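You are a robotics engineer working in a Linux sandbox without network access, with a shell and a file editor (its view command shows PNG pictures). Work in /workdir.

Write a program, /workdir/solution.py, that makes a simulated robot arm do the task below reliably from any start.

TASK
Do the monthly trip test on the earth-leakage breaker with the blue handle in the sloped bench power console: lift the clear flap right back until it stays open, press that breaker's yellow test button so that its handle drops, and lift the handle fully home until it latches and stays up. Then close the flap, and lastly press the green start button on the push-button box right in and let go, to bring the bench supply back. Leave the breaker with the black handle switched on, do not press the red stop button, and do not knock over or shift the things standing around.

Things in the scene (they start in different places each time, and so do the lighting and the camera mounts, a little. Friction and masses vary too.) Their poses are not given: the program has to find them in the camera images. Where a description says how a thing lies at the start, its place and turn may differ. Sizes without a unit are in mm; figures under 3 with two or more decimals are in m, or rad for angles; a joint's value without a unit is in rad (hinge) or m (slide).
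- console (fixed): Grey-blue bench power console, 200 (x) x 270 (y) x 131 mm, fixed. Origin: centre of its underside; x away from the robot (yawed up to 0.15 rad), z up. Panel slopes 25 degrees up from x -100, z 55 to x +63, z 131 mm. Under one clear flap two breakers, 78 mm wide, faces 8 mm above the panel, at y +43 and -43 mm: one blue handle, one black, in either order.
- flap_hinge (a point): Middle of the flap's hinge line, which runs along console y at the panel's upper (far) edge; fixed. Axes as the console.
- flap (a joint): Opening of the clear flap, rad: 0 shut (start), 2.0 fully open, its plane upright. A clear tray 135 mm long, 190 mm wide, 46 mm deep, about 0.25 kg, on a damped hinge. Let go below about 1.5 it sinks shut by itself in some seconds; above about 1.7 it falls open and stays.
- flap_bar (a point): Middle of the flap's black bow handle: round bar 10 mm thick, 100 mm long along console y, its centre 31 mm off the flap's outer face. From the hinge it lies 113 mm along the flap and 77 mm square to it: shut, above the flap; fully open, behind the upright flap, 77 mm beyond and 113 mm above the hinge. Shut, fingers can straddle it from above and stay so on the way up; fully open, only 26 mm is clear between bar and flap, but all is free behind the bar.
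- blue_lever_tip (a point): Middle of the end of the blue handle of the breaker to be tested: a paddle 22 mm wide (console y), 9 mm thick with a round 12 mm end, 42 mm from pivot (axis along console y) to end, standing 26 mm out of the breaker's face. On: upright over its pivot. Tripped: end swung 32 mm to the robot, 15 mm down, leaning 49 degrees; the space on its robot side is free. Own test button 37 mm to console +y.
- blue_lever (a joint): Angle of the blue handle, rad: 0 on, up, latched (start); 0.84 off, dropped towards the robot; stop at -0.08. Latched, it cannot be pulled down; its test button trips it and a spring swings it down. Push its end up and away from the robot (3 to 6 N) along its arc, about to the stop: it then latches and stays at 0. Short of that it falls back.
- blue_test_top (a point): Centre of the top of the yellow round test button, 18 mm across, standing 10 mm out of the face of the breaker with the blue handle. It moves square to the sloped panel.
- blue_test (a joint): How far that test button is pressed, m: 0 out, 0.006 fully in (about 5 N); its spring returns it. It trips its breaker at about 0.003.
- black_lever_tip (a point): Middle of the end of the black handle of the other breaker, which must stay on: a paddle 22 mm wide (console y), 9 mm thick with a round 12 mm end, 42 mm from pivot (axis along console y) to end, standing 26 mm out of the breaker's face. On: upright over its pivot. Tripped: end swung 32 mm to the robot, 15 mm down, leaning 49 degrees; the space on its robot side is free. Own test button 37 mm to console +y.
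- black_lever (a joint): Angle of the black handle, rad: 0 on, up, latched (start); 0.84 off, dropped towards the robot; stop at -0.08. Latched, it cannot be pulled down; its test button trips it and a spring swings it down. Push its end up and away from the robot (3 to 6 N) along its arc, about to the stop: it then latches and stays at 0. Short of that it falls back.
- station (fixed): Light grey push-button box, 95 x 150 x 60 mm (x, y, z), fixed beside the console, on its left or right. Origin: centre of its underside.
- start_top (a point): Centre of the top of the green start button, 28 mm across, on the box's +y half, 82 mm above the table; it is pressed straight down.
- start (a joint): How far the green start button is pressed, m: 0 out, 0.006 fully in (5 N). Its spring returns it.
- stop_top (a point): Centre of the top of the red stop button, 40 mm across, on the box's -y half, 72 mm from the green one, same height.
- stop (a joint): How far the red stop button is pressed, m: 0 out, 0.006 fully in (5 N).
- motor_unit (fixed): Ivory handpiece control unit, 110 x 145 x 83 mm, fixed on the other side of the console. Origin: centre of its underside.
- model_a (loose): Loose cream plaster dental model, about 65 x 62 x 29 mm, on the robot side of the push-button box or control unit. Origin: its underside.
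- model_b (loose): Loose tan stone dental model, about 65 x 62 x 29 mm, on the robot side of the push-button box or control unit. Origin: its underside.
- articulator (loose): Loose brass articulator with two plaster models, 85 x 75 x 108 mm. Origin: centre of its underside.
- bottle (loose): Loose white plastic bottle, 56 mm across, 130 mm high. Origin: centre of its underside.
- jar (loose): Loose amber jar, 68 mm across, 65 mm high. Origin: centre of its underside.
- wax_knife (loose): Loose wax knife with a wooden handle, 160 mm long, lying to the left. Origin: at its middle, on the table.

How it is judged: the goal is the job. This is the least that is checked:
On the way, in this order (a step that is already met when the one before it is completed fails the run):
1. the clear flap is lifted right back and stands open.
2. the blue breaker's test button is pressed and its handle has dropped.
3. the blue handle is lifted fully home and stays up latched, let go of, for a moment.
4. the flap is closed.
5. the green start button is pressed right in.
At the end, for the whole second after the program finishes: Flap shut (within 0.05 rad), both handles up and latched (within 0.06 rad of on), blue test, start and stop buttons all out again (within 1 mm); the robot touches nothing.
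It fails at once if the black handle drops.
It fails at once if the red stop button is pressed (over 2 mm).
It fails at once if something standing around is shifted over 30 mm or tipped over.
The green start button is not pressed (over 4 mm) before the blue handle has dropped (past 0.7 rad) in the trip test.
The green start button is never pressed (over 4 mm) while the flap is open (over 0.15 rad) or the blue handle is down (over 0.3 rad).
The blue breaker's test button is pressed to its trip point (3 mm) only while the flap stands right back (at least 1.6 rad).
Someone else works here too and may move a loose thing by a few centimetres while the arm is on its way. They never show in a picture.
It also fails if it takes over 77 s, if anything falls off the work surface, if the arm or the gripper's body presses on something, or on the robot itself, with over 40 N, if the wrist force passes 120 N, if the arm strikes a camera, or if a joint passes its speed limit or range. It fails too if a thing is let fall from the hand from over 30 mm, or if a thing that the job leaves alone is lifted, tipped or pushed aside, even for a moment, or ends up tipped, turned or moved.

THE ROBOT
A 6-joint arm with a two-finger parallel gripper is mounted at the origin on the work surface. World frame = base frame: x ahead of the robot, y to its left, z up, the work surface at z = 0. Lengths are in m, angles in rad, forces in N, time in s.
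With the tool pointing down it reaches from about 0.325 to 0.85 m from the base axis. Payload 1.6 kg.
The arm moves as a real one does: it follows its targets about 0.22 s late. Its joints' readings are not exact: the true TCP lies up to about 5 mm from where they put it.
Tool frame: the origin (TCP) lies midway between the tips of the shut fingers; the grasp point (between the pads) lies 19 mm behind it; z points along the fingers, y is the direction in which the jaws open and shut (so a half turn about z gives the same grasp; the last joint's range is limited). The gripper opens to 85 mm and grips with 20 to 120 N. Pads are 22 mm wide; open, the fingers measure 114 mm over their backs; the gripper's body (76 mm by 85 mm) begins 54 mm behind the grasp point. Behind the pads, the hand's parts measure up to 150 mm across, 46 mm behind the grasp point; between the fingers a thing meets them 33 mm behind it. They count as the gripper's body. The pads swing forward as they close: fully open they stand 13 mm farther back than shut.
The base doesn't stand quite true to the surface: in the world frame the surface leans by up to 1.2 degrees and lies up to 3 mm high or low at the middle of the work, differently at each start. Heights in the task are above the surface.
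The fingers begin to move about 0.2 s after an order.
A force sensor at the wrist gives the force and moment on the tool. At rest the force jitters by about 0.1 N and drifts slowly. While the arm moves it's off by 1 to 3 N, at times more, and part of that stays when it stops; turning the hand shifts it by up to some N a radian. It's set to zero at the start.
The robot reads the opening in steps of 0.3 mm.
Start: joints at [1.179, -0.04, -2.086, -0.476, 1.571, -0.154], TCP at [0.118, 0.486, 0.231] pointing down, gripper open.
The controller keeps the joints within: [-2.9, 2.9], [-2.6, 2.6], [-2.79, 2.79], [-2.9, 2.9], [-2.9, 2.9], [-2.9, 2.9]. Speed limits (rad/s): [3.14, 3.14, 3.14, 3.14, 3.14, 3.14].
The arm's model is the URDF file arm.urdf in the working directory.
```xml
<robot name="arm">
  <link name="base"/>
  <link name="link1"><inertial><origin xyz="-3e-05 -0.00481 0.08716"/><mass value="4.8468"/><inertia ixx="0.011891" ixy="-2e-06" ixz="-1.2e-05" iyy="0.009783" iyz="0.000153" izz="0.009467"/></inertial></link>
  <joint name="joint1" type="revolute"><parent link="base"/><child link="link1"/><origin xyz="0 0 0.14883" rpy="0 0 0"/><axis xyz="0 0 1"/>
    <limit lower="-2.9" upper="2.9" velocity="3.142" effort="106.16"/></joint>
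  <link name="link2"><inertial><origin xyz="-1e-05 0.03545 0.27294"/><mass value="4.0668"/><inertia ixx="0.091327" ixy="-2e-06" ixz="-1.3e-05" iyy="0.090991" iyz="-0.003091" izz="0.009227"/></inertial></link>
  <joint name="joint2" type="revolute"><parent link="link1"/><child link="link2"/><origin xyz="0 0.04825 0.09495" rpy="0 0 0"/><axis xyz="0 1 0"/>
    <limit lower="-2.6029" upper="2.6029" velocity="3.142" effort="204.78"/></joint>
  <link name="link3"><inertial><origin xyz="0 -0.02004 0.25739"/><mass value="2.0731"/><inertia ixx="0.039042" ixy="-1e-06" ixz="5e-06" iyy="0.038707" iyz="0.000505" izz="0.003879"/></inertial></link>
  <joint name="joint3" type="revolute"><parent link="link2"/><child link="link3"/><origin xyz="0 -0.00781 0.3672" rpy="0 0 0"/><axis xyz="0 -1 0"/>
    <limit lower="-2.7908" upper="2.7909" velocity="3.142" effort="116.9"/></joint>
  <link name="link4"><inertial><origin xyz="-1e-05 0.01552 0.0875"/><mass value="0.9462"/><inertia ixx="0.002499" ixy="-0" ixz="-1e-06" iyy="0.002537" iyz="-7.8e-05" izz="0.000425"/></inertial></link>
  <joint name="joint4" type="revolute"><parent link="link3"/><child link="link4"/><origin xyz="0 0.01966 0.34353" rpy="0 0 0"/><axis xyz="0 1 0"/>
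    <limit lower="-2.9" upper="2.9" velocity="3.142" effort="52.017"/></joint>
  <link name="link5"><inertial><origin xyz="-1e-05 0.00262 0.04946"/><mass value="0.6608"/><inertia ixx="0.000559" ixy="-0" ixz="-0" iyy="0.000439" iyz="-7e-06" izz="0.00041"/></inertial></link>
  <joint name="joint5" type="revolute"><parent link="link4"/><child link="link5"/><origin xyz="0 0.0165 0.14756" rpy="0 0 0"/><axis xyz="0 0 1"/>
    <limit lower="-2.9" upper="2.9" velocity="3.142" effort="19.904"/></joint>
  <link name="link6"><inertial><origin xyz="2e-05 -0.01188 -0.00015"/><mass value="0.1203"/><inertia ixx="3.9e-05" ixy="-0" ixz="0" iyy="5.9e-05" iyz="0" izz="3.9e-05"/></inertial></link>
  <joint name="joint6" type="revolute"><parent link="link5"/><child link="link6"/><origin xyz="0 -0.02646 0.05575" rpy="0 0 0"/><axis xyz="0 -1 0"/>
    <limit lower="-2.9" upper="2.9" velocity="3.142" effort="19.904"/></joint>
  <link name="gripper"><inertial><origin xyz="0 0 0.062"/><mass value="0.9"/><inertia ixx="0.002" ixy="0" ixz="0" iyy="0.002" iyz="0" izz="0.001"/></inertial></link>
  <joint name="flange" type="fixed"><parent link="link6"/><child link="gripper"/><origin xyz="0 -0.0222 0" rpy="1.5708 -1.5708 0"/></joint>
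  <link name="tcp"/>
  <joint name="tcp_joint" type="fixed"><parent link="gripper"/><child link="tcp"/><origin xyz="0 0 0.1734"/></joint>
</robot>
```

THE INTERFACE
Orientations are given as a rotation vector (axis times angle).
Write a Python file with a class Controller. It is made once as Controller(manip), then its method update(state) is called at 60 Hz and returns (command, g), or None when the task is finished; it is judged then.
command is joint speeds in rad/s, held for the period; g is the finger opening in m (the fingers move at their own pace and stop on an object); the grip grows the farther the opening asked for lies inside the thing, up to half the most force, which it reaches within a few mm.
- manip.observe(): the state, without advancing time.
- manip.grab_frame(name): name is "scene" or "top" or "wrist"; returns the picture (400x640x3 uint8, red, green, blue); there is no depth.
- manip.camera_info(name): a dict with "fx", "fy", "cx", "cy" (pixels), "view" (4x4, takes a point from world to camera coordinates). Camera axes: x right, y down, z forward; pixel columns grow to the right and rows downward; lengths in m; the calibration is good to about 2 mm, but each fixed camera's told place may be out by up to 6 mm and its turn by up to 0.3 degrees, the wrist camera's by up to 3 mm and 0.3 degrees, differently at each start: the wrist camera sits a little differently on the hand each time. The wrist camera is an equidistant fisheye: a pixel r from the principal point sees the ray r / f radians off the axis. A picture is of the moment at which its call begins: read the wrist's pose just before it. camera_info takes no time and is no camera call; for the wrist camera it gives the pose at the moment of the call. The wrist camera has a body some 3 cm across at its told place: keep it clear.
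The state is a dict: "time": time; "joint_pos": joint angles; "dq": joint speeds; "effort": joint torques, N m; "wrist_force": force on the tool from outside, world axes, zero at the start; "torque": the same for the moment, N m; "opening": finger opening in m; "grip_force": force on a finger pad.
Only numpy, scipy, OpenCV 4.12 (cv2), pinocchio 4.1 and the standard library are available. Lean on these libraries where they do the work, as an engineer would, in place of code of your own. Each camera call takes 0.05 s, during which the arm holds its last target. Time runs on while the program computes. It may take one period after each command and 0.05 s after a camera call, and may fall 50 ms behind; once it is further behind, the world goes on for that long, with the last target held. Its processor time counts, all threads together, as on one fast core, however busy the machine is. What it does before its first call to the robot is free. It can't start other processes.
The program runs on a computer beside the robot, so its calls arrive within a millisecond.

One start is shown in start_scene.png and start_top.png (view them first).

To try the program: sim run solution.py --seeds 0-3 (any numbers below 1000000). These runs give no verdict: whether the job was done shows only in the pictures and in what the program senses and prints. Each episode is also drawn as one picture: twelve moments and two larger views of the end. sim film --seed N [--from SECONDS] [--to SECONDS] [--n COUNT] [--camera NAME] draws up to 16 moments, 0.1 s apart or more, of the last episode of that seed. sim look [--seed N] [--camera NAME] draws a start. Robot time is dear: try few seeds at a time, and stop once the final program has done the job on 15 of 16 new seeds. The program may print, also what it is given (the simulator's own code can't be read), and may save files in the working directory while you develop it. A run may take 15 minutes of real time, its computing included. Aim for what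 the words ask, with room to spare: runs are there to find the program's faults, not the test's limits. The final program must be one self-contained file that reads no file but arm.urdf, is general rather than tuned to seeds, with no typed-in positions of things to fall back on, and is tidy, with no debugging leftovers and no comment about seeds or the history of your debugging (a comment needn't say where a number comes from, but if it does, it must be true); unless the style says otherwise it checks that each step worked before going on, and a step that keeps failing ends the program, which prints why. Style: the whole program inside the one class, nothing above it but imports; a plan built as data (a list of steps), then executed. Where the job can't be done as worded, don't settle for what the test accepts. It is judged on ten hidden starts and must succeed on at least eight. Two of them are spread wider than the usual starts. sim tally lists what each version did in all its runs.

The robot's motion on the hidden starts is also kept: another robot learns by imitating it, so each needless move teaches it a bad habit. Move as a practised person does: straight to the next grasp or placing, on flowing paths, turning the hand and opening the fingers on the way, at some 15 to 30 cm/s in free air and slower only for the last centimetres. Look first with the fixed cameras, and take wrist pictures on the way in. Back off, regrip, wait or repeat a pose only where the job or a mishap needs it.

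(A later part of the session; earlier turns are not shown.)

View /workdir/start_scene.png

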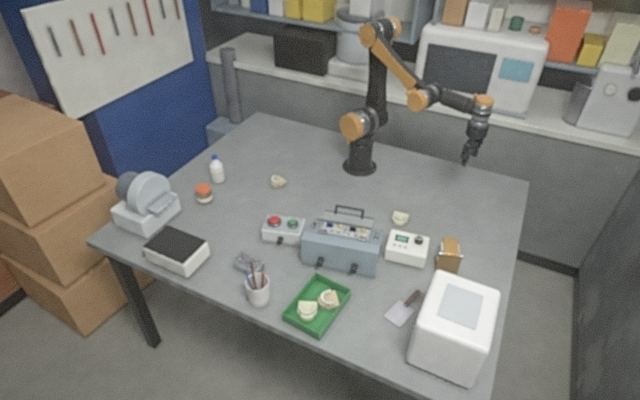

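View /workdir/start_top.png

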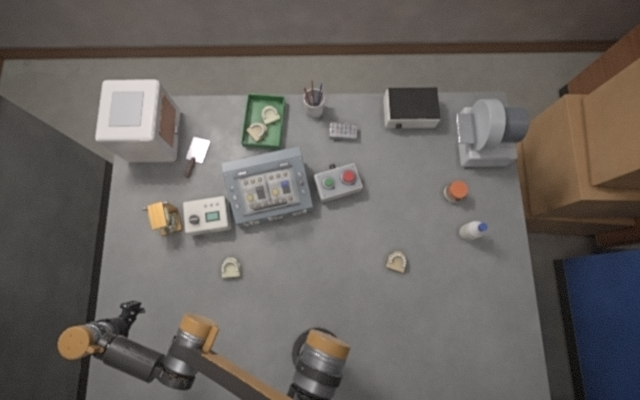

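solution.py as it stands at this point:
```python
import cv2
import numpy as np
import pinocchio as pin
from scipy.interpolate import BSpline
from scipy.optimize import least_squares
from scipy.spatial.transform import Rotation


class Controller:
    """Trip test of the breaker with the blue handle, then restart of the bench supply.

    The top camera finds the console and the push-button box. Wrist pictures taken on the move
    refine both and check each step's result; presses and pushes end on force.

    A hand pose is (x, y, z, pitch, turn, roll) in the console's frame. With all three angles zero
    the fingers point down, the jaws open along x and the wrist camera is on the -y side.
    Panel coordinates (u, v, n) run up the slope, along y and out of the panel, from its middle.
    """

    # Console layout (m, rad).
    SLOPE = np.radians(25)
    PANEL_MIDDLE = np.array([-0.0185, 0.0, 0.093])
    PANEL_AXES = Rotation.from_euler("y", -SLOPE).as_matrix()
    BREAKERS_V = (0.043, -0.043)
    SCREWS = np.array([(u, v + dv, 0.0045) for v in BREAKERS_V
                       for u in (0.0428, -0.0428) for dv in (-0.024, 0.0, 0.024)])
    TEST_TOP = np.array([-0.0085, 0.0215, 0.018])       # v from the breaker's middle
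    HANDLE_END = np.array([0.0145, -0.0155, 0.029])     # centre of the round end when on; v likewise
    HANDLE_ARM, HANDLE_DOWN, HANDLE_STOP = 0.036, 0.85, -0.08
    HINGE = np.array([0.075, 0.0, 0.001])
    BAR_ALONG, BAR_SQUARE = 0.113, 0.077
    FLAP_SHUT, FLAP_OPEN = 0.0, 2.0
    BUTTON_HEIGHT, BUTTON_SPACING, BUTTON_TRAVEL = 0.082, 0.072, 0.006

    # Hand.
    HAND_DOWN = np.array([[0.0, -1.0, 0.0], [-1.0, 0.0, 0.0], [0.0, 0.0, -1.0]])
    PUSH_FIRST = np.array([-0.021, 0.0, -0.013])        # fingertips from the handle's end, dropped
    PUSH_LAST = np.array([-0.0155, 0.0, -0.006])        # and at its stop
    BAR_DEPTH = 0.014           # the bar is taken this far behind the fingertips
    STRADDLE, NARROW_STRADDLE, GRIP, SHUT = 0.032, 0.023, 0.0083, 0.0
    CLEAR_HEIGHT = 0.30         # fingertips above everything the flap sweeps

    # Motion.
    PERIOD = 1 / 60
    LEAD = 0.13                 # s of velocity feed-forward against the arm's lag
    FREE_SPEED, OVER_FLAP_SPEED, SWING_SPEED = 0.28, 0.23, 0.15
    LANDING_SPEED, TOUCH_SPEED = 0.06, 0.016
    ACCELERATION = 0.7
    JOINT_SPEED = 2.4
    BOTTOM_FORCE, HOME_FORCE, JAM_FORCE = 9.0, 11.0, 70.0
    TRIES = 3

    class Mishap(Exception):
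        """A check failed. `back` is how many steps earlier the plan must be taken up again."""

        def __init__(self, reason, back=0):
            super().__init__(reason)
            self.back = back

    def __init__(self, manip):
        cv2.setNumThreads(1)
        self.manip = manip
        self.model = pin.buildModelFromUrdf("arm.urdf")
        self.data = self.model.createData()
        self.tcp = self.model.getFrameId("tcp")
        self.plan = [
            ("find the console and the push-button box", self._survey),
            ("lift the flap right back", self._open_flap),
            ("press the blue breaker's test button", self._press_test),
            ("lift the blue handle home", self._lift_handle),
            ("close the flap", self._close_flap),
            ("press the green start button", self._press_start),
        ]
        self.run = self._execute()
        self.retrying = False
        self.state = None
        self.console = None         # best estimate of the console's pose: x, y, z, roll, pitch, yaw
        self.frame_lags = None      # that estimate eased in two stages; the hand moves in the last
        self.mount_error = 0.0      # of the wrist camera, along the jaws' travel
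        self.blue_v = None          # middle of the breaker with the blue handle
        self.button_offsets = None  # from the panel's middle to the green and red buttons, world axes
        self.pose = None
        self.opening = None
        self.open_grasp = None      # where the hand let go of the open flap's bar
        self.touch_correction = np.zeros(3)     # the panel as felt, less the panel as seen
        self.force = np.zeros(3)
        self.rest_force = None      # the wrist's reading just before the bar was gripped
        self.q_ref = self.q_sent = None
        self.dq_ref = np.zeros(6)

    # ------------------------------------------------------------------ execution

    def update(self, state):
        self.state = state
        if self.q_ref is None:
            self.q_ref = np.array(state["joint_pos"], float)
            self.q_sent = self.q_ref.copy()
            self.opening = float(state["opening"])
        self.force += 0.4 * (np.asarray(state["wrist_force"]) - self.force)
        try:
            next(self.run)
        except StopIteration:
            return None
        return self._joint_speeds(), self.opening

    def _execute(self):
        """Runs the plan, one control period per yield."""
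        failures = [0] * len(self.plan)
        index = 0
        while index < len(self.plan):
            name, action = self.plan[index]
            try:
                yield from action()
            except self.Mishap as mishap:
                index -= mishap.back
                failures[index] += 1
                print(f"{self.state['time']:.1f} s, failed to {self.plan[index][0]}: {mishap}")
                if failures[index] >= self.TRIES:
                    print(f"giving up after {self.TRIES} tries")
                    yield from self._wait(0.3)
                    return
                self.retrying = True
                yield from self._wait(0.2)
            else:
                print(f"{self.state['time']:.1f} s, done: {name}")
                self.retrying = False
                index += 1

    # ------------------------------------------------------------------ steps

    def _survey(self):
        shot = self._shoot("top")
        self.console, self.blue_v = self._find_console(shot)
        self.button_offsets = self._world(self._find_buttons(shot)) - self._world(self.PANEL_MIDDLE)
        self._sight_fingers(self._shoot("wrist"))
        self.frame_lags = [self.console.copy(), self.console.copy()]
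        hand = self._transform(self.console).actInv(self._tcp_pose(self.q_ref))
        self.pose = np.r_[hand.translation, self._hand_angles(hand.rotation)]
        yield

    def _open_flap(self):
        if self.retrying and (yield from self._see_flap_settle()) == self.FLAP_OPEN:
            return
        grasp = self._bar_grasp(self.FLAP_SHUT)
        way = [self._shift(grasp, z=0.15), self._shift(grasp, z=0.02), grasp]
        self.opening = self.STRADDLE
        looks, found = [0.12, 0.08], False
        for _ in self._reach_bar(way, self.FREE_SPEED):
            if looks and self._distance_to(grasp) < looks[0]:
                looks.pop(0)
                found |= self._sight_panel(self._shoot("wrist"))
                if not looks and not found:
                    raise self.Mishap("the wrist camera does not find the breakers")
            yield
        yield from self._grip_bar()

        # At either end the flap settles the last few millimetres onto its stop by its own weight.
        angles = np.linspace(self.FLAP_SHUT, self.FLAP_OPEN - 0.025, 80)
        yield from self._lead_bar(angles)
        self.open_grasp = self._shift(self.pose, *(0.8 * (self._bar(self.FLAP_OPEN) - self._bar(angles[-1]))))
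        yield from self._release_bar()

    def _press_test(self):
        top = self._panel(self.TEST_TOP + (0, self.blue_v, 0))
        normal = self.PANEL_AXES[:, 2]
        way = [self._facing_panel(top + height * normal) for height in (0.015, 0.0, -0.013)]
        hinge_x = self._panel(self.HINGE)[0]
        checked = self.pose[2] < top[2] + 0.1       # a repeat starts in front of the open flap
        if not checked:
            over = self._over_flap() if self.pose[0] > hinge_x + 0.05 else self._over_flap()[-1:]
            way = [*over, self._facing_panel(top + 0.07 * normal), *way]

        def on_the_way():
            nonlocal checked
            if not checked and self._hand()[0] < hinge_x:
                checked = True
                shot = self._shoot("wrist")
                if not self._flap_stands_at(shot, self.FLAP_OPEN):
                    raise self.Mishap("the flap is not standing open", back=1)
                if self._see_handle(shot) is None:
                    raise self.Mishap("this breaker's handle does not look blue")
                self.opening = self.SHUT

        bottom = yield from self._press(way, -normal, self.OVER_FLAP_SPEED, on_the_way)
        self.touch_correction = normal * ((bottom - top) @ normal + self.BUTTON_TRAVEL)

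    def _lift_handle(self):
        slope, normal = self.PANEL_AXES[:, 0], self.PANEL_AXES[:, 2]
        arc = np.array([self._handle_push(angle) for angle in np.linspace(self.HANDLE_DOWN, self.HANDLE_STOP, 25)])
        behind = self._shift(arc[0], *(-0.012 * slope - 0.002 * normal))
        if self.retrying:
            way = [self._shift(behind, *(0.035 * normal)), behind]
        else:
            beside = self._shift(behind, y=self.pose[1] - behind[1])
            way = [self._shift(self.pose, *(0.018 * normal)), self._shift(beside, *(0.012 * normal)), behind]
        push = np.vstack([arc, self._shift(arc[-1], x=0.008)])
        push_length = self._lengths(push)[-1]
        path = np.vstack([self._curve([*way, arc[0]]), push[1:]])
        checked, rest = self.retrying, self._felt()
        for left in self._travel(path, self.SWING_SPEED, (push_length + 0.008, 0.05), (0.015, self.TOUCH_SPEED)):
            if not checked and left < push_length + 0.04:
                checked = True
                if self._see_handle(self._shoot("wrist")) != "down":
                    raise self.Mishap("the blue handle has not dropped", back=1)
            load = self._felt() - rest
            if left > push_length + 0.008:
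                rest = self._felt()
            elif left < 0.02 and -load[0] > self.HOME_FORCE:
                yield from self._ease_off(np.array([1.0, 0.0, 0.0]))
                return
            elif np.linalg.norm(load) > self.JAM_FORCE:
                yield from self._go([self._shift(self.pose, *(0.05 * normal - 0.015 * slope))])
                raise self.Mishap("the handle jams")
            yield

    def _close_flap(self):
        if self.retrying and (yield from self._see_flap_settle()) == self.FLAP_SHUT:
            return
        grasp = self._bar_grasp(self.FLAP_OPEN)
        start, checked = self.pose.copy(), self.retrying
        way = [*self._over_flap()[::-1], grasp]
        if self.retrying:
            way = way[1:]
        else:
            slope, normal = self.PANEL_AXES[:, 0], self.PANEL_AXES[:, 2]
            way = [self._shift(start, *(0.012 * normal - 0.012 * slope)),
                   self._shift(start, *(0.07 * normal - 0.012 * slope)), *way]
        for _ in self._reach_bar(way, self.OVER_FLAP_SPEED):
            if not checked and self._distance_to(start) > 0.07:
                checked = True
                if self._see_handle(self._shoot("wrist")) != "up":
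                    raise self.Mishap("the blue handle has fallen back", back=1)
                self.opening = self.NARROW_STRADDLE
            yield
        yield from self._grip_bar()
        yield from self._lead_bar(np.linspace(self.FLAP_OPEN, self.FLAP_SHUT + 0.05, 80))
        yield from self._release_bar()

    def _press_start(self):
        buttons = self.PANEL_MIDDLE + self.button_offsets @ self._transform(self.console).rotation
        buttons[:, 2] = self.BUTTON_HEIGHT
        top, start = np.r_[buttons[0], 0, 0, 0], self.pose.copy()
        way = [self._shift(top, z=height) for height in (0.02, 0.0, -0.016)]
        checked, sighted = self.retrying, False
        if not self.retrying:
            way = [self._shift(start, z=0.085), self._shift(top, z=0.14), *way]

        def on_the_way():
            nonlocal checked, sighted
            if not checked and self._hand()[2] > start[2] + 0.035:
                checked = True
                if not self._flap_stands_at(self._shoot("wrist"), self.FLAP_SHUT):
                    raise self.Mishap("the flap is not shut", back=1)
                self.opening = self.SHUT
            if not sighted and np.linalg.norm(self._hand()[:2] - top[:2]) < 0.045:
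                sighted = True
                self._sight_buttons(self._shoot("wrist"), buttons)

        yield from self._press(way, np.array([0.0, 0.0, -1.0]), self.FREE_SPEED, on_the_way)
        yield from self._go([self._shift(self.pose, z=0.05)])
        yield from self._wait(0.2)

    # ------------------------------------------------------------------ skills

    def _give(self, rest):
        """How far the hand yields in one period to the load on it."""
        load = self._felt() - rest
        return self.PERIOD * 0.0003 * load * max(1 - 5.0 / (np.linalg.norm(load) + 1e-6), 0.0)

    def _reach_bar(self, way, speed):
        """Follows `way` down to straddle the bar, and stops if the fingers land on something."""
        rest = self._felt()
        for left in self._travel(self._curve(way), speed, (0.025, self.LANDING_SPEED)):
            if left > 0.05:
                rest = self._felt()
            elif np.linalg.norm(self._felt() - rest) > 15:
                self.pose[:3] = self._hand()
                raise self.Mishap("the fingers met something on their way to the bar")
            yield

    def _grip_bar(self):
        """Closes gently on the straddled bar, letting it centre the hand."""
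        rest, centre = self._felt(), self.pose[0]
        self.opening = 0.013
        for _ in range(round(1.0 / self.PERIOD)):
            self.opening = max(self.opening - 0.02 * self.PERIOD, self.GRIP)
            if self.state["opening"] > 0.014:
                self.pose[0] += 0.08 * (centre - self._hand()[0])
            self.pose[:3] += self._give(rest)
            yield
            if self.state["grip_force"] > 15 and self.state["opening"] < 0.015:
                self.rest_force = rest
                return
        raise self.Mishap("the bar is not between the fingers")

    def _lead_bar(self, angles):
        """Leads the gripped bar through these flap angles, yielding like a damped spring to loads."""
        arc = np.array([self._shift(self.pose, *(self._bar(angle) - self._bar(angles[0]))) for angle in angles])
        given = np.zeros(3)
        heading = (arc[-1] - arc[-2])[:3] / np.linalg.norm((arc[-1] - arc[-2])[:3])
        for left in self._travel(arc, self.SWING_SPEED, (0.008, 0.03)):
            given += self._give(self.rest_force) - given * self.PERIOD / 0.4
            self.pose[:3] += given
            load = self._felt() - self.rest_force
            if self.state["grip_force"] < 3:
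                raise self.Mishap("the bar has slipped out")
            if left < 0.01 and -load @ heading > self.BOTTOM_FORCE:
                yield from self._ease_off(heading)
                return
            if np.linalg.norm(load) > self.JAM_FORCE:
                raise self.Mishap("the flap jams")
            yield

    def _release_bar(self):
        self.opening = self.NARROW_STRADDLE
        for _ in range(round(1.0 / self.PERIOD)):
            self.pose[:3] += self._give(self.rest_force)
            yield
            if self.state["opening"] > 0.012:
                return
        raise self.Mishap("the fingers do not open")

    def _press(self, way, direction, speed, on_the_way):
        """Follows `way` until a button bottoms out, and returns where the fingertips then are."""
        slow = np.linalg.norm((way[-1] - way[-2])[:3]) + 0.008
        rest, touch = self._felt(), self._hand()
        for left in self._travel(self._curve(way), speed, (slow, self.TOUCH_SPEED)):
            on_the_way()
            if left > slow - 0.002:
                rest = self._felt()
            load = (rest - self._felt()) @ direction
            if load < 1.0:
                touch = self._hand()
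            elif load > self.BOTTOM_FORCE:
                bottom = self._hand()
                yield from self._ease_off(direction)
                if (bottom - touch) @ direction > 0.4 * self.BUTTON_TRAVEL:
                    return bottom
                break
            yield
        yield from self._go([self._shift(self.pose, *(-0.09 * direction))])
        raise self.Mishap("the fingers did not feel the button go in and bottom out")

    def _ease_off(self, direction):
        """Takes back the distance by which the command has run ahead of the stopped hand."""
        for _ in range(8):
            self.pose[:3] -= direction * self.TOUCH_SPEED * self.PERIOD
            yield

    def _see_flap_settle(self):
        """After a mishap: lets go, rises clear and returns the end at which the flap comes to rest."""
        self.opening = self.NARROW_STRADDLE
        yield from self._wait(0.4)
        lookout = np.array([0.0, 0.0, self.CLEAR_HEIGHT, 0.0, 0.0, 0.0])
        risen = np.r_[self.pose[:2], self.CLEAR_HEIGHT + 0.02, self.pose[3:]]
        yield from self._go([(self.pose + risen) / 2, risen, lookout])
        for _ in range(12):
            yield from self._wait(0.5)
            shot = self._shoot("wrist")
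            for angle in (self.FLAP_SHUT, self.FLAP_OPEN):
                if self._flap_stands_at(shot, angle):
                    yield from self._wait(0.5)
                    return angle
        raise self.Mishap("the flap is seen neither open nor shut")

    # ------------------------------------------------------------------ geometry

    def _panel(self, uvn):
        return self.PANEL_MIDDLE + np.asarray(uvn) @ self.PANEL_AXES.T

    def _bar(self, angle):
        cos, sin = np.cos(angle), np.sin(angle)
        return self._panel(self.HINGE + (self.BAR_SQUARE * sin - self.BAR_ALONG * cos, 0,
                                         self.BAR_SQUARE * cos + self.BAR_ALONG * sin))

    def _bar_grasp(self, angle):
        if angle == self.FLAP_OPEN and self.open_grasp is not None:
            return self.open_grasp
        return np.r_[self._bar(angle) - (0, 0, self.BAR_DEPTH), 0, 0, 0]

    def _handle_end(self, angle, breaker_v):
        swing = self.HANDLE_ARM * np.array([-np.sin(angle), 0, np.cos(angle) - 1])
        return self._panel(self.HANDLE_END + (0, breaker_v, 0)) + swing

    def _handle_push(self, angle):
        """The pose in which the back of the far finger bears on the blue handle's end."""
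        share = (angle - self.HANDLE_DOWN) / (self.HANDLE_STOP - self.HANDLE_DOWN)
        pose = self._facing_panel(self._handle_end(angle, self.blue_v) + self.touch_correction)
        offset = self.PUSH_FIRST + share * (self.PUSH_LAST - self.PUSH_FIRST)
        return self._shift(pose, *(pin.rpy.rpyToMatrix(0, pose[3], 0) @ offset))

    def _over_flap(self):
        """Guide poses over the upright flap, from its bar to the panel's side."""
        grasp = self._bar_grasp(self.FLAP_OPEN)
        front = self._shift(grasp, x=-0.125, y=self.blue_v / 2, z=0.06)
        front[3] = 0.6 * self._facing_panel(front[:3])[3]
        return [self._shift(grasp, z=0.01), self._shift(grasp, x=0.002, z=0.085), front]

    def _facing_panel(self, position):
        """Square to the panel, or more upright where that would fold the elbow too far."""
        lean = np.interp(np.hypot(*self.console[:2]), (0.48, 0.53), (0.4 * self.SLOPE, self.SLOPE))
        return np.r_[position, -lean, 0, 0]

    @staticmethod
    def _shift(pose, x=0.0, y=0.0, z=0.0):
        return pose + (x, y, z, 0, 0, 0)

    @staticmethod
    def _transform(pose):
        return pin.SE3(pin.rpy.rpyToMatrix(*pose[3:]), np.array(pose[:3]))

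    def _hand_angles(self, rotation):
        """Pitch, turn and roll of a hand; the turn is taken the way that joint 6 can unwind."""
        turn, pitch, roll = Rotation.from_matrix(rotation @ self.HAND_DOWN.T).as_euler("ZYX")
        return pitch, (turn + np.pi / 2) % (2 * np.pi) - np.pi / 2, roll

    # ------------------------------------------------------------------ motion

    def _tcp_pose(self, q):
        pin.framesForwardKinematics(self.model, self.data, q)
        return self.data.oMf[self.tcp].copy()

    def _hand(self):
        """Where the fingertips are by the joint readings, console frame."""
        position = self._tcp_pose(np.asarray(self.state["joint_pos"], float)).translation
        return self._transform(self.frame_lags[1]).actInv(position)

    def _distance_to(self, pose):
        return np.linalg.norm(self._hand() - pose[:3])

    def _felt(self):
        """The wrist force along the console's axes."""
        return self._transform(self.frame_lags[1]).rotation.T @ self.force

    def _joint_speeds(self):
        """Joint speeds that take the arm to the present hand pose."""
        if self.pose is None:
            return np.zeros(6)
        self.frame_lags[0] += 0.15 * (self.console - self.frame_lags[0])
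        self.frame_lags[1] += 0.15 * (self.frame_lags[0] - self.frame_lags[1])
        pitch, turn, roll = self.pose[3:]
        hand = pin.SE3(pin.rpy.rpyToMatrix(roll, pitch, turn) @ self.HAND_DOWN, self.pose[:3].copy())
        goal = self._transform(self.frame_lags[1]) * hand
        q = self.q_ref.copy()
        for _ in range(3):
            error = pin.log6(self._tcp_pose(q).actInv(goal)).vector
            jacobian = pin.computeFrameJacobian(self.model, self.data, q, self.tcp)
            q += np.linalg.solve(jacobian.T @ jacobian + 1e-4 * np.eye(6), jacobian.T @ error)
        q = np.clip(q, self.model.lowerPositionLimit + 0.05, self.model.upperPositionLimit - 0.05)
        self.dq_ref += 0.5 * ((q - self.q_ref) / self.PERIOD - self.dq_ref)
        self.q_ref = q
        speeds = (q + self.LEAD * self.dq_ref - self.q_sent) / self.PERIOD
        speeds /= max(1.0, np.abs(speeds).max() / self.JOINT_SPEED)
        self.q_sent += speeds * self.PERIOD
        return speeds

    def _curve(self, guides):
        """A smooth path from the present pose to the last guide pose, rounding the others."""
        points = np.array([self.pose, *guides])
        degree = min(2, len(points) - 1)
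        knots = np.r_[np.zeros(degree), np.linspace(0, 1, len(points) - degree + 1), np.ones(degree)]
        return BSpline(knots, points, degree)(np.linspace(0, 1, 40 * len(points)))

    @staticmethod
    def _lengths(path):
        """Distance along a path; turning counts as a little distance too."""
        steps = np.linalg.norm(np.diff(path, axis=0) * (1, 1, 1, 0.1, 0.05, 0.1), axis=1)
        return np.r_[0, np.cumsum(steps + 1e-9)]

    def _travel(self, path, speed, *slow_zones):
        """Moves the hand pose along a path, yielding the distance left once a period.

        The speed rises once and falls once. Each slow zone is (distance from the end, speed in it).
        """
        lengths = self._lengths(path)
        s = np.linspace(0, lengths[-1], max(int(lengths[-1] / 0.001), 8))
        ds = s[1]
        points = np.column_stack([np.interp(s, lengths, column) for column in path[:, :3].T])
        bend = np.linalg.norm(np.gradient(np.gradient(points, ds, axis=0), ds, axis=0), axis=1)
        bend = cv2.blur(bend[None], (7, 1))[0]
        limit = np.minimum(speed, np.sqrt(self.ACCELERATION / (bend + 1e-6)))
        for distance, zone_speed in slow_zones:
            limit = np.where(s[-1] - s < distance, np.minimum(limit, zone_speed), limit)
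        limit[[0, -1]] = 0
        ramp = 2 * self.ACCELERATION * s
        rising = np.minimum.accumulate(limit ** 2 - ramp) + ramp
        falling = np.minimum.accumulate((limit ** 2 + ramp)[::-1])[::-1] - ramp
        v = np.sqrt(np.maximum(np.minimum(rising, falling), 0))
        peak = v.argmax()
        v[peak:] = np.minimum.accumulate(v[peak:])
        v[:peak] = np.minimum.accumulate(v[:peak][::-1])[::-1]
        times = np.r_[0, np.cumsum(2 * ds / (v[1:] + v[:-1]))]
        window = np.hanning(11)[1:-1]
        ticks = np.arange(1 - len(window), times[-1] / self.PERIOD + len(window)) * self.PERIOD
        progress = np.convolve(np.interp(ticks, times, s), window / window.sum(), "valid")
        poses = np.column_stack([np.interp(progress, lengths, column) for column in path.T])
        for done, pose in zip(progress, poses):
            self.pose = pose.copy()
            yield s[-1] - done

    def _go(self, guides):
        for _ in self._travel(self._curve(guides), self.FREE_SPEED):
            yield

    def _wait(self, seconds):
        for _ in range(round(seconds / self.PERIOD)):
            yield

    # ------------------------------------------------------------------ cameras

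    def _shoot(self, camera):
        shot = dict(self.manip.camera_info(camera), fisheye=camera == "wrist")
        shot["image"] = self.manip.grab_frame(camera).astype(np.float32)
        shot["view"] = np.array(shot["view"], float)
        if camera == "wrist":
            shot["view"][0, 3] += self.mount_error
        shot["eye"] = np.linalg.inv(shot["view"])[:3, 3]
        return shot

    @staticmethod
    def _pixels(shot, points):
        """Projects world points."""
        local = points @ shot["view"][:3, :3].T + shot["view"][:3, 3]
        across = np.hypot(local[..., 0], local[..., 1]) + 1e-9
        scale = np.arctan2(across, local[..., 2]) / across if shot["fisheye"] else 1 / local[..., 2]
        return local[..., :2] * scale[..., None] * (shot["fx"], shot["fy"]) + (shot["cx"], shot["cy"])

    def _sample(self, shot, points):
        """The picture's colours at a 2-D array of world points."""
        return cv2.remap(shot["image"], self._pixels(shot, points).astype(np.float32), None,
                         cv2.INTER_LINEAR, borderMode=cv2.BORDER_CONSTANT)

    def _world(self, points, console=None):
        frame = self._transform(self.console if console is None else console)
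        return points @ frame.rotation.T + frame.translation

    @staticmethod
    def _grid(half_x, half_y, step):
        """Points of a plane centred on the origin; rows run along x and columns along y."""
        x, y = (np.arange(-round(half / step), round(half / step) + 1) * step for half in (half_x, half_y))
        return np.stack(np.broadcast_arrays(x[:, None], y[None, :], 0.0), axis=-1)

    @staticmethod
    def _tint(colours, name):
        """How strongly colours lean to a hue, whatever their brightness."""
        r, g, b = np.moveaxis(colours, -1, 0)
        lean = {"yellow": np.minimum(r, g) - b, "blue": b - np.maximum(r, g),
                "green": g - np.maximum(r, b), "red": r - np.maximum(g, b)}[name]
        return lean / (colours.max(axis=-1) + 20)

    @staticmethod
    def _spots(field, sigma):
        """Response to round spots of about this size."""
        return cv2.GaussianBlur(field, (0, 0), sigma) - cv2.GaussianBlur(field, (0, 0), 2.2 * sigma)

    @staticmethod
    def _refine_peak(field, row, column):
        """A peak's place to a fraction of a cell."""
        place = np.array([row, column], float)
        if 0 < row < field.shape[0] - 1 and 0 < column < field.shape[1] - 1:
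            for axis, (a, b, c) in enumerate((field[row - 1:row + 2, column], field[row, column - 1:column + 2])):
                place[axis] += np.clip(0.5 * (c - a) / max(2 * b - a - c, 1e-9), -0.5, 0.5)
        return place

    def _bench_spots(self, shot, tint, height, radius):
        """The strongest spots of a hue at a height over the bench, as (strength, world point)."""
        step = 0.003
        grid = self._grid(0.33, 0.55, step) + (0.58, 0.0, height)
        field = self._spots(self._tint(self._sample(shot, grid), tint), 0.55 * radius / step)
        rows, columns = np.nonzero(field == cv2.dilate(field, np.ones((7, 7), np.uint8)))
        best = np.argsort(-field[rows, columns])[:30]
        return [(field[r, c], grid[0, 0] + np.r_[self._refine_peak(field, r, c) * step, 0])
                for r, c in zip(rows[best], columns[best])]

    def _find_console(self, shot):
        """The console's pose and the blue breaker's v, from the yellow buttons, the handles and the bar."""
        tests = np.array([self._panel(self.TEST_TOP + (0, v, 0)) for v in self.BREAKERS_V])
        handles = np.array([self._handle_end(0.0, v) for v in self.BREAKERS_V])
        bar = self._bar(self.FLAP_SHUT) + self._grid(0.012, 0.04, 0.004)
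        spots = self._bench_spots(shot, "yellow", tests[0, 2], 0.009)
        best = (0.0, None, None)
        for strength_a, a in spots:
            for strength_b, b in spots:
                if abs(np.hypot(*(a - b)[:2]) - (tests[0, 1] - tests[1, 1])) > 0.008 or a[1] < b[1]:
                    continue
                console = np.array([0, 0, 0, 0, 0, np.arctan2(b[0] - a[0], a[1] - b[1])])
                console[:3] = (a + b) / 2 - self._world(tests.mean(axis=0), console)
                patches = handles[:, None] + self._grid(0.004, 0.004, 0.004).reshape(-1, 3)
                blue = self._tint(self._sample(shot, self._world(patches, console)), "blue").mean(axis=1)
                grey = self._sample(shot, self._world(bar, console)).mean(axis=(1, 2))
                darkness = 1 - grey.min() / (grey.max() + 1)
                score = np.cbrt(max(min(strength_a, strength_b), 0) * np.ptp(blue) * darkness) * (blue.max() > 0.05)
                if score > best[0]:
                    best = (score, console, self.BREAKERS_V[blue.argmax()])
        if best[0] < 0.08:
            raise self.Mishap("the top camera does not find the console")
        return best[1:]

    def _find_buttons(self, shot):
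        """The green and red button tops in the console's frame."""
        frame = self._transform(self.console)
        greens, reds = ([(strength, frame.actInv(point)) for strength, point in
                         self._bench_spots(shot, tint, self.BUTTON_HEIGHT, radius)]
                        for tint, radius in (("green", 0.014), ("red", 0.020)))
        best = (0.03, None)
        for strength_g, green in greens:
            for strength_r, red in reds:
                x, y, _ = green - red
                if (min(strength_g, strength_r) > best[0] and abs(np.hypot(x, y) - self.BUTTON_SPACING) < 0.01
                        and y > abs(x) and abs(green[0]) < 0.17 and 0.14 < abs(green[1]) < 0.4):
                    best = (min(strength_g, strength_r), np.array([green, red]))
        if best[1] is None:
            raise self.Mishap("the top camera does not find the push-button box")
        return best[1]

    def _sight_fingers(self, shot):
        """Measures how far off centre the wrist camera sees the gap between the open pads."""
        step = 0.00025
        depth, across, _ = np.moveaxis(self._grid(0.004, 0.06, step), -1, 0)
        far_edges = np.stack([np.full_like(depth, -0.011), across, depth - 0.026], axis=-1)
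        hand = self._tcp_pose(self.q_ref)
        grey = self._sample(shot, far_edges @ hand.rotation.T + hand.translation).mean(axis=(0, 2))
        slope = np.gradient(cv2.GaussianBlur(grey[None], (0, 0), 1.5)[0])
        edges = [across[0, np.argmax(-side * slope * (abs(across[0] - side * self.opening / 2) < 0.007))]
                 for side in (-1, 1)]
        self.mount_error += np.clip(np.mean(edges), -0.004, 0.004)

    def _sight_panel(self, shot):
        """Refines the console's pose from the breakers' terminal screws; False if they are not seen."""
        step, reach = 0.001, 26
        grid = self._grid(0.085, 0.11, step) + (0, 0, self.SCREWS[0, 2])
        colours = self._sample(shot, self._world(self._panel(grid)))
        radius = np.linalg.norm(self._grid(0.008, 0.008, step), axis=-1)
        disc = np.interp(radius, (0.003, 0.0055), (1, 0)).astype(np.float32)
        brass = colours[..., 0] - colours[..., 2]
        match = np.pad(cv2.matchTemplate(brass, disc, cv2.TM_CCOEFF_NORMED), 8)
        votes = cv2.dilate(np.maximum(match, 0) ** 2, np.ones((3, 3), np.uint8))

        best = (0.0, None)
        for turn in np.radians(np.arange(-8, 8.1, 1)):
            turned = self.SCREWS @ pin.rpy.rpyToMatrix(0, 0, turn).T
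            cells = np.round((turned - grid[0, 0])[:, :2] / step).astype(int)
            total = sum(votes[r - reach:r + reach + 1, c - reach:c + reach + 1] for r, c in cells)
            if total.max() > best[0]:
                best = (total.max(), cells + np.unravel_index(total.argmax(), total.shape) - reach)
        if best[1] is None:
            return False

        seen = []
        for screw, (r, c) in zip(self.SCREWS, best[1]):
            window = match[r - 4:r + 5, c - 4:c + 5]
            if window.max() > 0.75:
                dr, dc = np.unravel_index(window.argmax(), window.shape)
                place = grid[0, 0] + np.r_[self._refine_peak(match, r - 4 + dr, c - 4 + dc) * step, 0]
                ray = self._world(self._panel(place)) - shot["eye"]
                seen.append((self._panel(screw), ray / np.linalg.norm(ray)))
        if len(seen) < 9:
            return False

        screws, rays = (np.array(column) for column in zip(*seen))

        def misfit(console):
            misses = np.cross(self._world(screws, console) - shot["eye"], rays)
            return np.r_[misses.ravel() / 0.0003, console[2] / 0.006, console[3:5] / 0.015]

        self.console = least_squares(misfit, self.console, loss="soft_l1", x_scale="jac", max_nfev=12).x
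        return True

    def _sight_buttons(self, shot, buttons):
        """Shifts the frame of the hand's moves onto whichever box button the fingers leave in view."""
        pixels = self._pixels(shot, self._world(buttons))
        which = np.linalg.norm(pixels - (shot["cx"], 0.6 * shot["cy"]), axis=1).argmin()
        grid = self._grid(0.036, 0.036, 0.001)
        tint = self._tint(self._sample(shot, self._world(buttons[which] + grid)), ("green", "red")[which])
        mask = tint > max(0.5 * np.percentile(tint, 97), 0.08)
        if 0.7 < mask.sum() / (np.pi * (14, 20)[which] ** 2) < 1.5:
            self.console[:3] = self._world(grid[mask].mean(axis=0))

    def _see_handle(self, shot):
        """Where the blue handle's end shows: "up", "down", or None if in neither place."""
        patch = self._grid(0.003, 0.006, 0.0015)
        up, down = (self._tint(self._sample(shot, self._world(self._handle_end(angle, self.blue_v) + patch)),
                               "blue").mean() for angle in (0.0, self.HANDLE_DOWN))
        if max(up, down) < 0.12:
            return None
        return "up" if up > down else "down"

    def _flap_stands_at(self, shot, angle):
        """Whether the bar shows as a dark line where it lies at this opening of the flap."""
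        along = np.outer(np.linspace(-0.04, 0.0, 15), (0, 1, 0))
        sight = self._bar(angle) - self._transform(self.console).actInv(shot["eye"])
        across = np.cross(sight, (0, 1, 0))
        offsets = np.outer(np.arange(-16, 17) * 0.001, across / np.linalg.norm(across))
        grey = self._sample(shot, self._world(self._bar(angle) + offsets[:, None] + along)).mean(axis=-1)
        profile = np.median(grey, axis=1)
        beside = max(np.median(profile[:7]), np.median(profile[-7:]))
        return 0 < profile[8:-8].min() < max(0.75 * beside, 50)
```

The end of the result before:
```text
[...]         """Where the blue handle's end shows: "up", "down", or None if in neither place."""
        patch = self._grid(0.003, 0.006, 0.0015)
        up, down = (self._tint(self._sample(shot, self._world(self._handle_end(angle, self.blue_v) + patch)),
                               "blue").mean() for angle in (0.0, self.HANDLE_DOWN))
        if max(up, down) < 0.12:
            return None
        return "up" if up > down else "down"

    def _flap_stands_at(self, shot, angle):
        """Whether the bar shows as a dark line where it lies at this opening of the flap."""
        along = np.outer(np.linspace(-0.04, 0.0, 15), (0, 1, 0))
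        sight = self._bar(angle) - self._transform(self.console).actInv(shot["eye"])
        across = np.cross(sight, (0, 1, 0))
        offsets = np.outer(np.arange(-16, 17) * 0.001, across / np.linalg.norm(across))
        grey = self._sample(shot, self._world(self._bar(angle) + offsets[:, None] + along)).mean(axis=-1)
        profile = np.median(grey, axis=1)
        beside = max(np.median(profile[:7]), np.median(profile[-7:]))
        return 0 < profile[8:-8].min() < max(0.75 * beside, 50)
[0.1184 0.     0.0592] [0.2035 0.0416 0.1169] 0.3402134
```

```bash
cd /workdir; python - <<'E'
s=open('solution.py').read()
def R(a,b,n=1):
    global s
    assert s.count(a)==n,a
    s=s.replace(a,b)
R("best[0] < 0.08","best[0] < 0.06")
R("best = (0.03, None)","best = (0.025, None)")
R("len(seen) < 9","len(seen) < 8")
R("""                print(f"{self.state['time']:.1f} s, done: {name}")
                self.retrying = False
                index += 1
""","""                self.retrying = False
                index += 1
        print("trip test done, flap shut, start button pressed")
""")
R("""            name, action = self.plan[index]
""","""            _, action = self.plan[index]
""")
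R('''"""Runs the plan, one control period per yield."""''','''"""Runs the plan, one control period per yield.

        A step's result is checked in a picture on the way to the next one, before that touches anything.
        """''')
R("""        yield from self._lead_bar(angles)
""","""        yield from self._lead_bar(angles)
""")
R("""        yield from self._grip_bar()

        # At either end the flap settles the last few millimetres onto its stop by its own weight.
        angles = np.linspace(self.FLAP_SHUT, self.FLAP_OPEN - 0.025, 80)
""","""        yield from self._grip_bar()
        angles = np.linspace(self.FLAP_SHUT, self.FLAP_OPEN - self.SETTLE_OPEN, 80)
""")
R("self.FLAP_SHUT + 0.05, 80","self.FLAP_SHUT + self.SETTLE_SHUT, 80")
R("""    FLAP_SHUT, FLAP_OPEN = 0.0, 2.0
""","""    FLAP_SHUT, FLAP_OPEN = 0.0, 2.0
    SETTLE_SHUT, SETTLE_OPEN = 0.05, 0.025              # left for the flap to sink onto its stops
""")
R("""        self.opening = self.STRADDLE
        looks, found = [0.12, 0.08], False
""","""        self.opening = self.STRADDLE
        looks, found = [0.12, 0.08], False      # distances from the bar at which to take pictures
""")
open('solution.py','w').write(s)
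E
sim run solution.py --seeds 100-103
```

```text
seed 100: ran (24.82 s, 0.57 s of it while the program computed)
  peaks (forces smoothed over 0.04 s; joint_speed as a share of its limit): {'wrist_N': 33.6, 'joint_speed': 0.46}
  printed:
    trip test done, flap shut, start button pressed
seed 101: ran (24.83 s, 0.47 s of it while the program computed)
  peaks (forces smoothed over 0.04 s; joint_speed as a share of its limit): {'wrist_N': 26.6, 'joint_speed': 0.46}
  printed:
    trip test done, flap shut, start button pressed
seed 102: ran (23.89 s, 0.34 s of it while the program computed)
  peaks (forces smoothed over 0.04 s; joint_speed as a share of its limit): {'wrist_N': 36.55, 'joint_speed': 0.54}
  printed:
    trip test done, flap shut, start button pressed
seed 103: ran (25.35 s, 0.92 s of it while the program computed)
  peaks (forces smoothed over 0.04 s; joint_speed as a share of its limit): {'wrist_N': 29.25, 'joint_speed': 0.51}
  printed:
    trip test done, flap shut, start button pressed
seed 100 drawn, picture: /workdir/pics/film_17_100.png
seed 101 drawn, picture: /workdir/pics/film_17_101.png
seed 102 drawn, picture: /workdir/pics/film_17_102.png
seed 103 drawn, picture: /workdir/pics/film_17_103.png
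4 run
```

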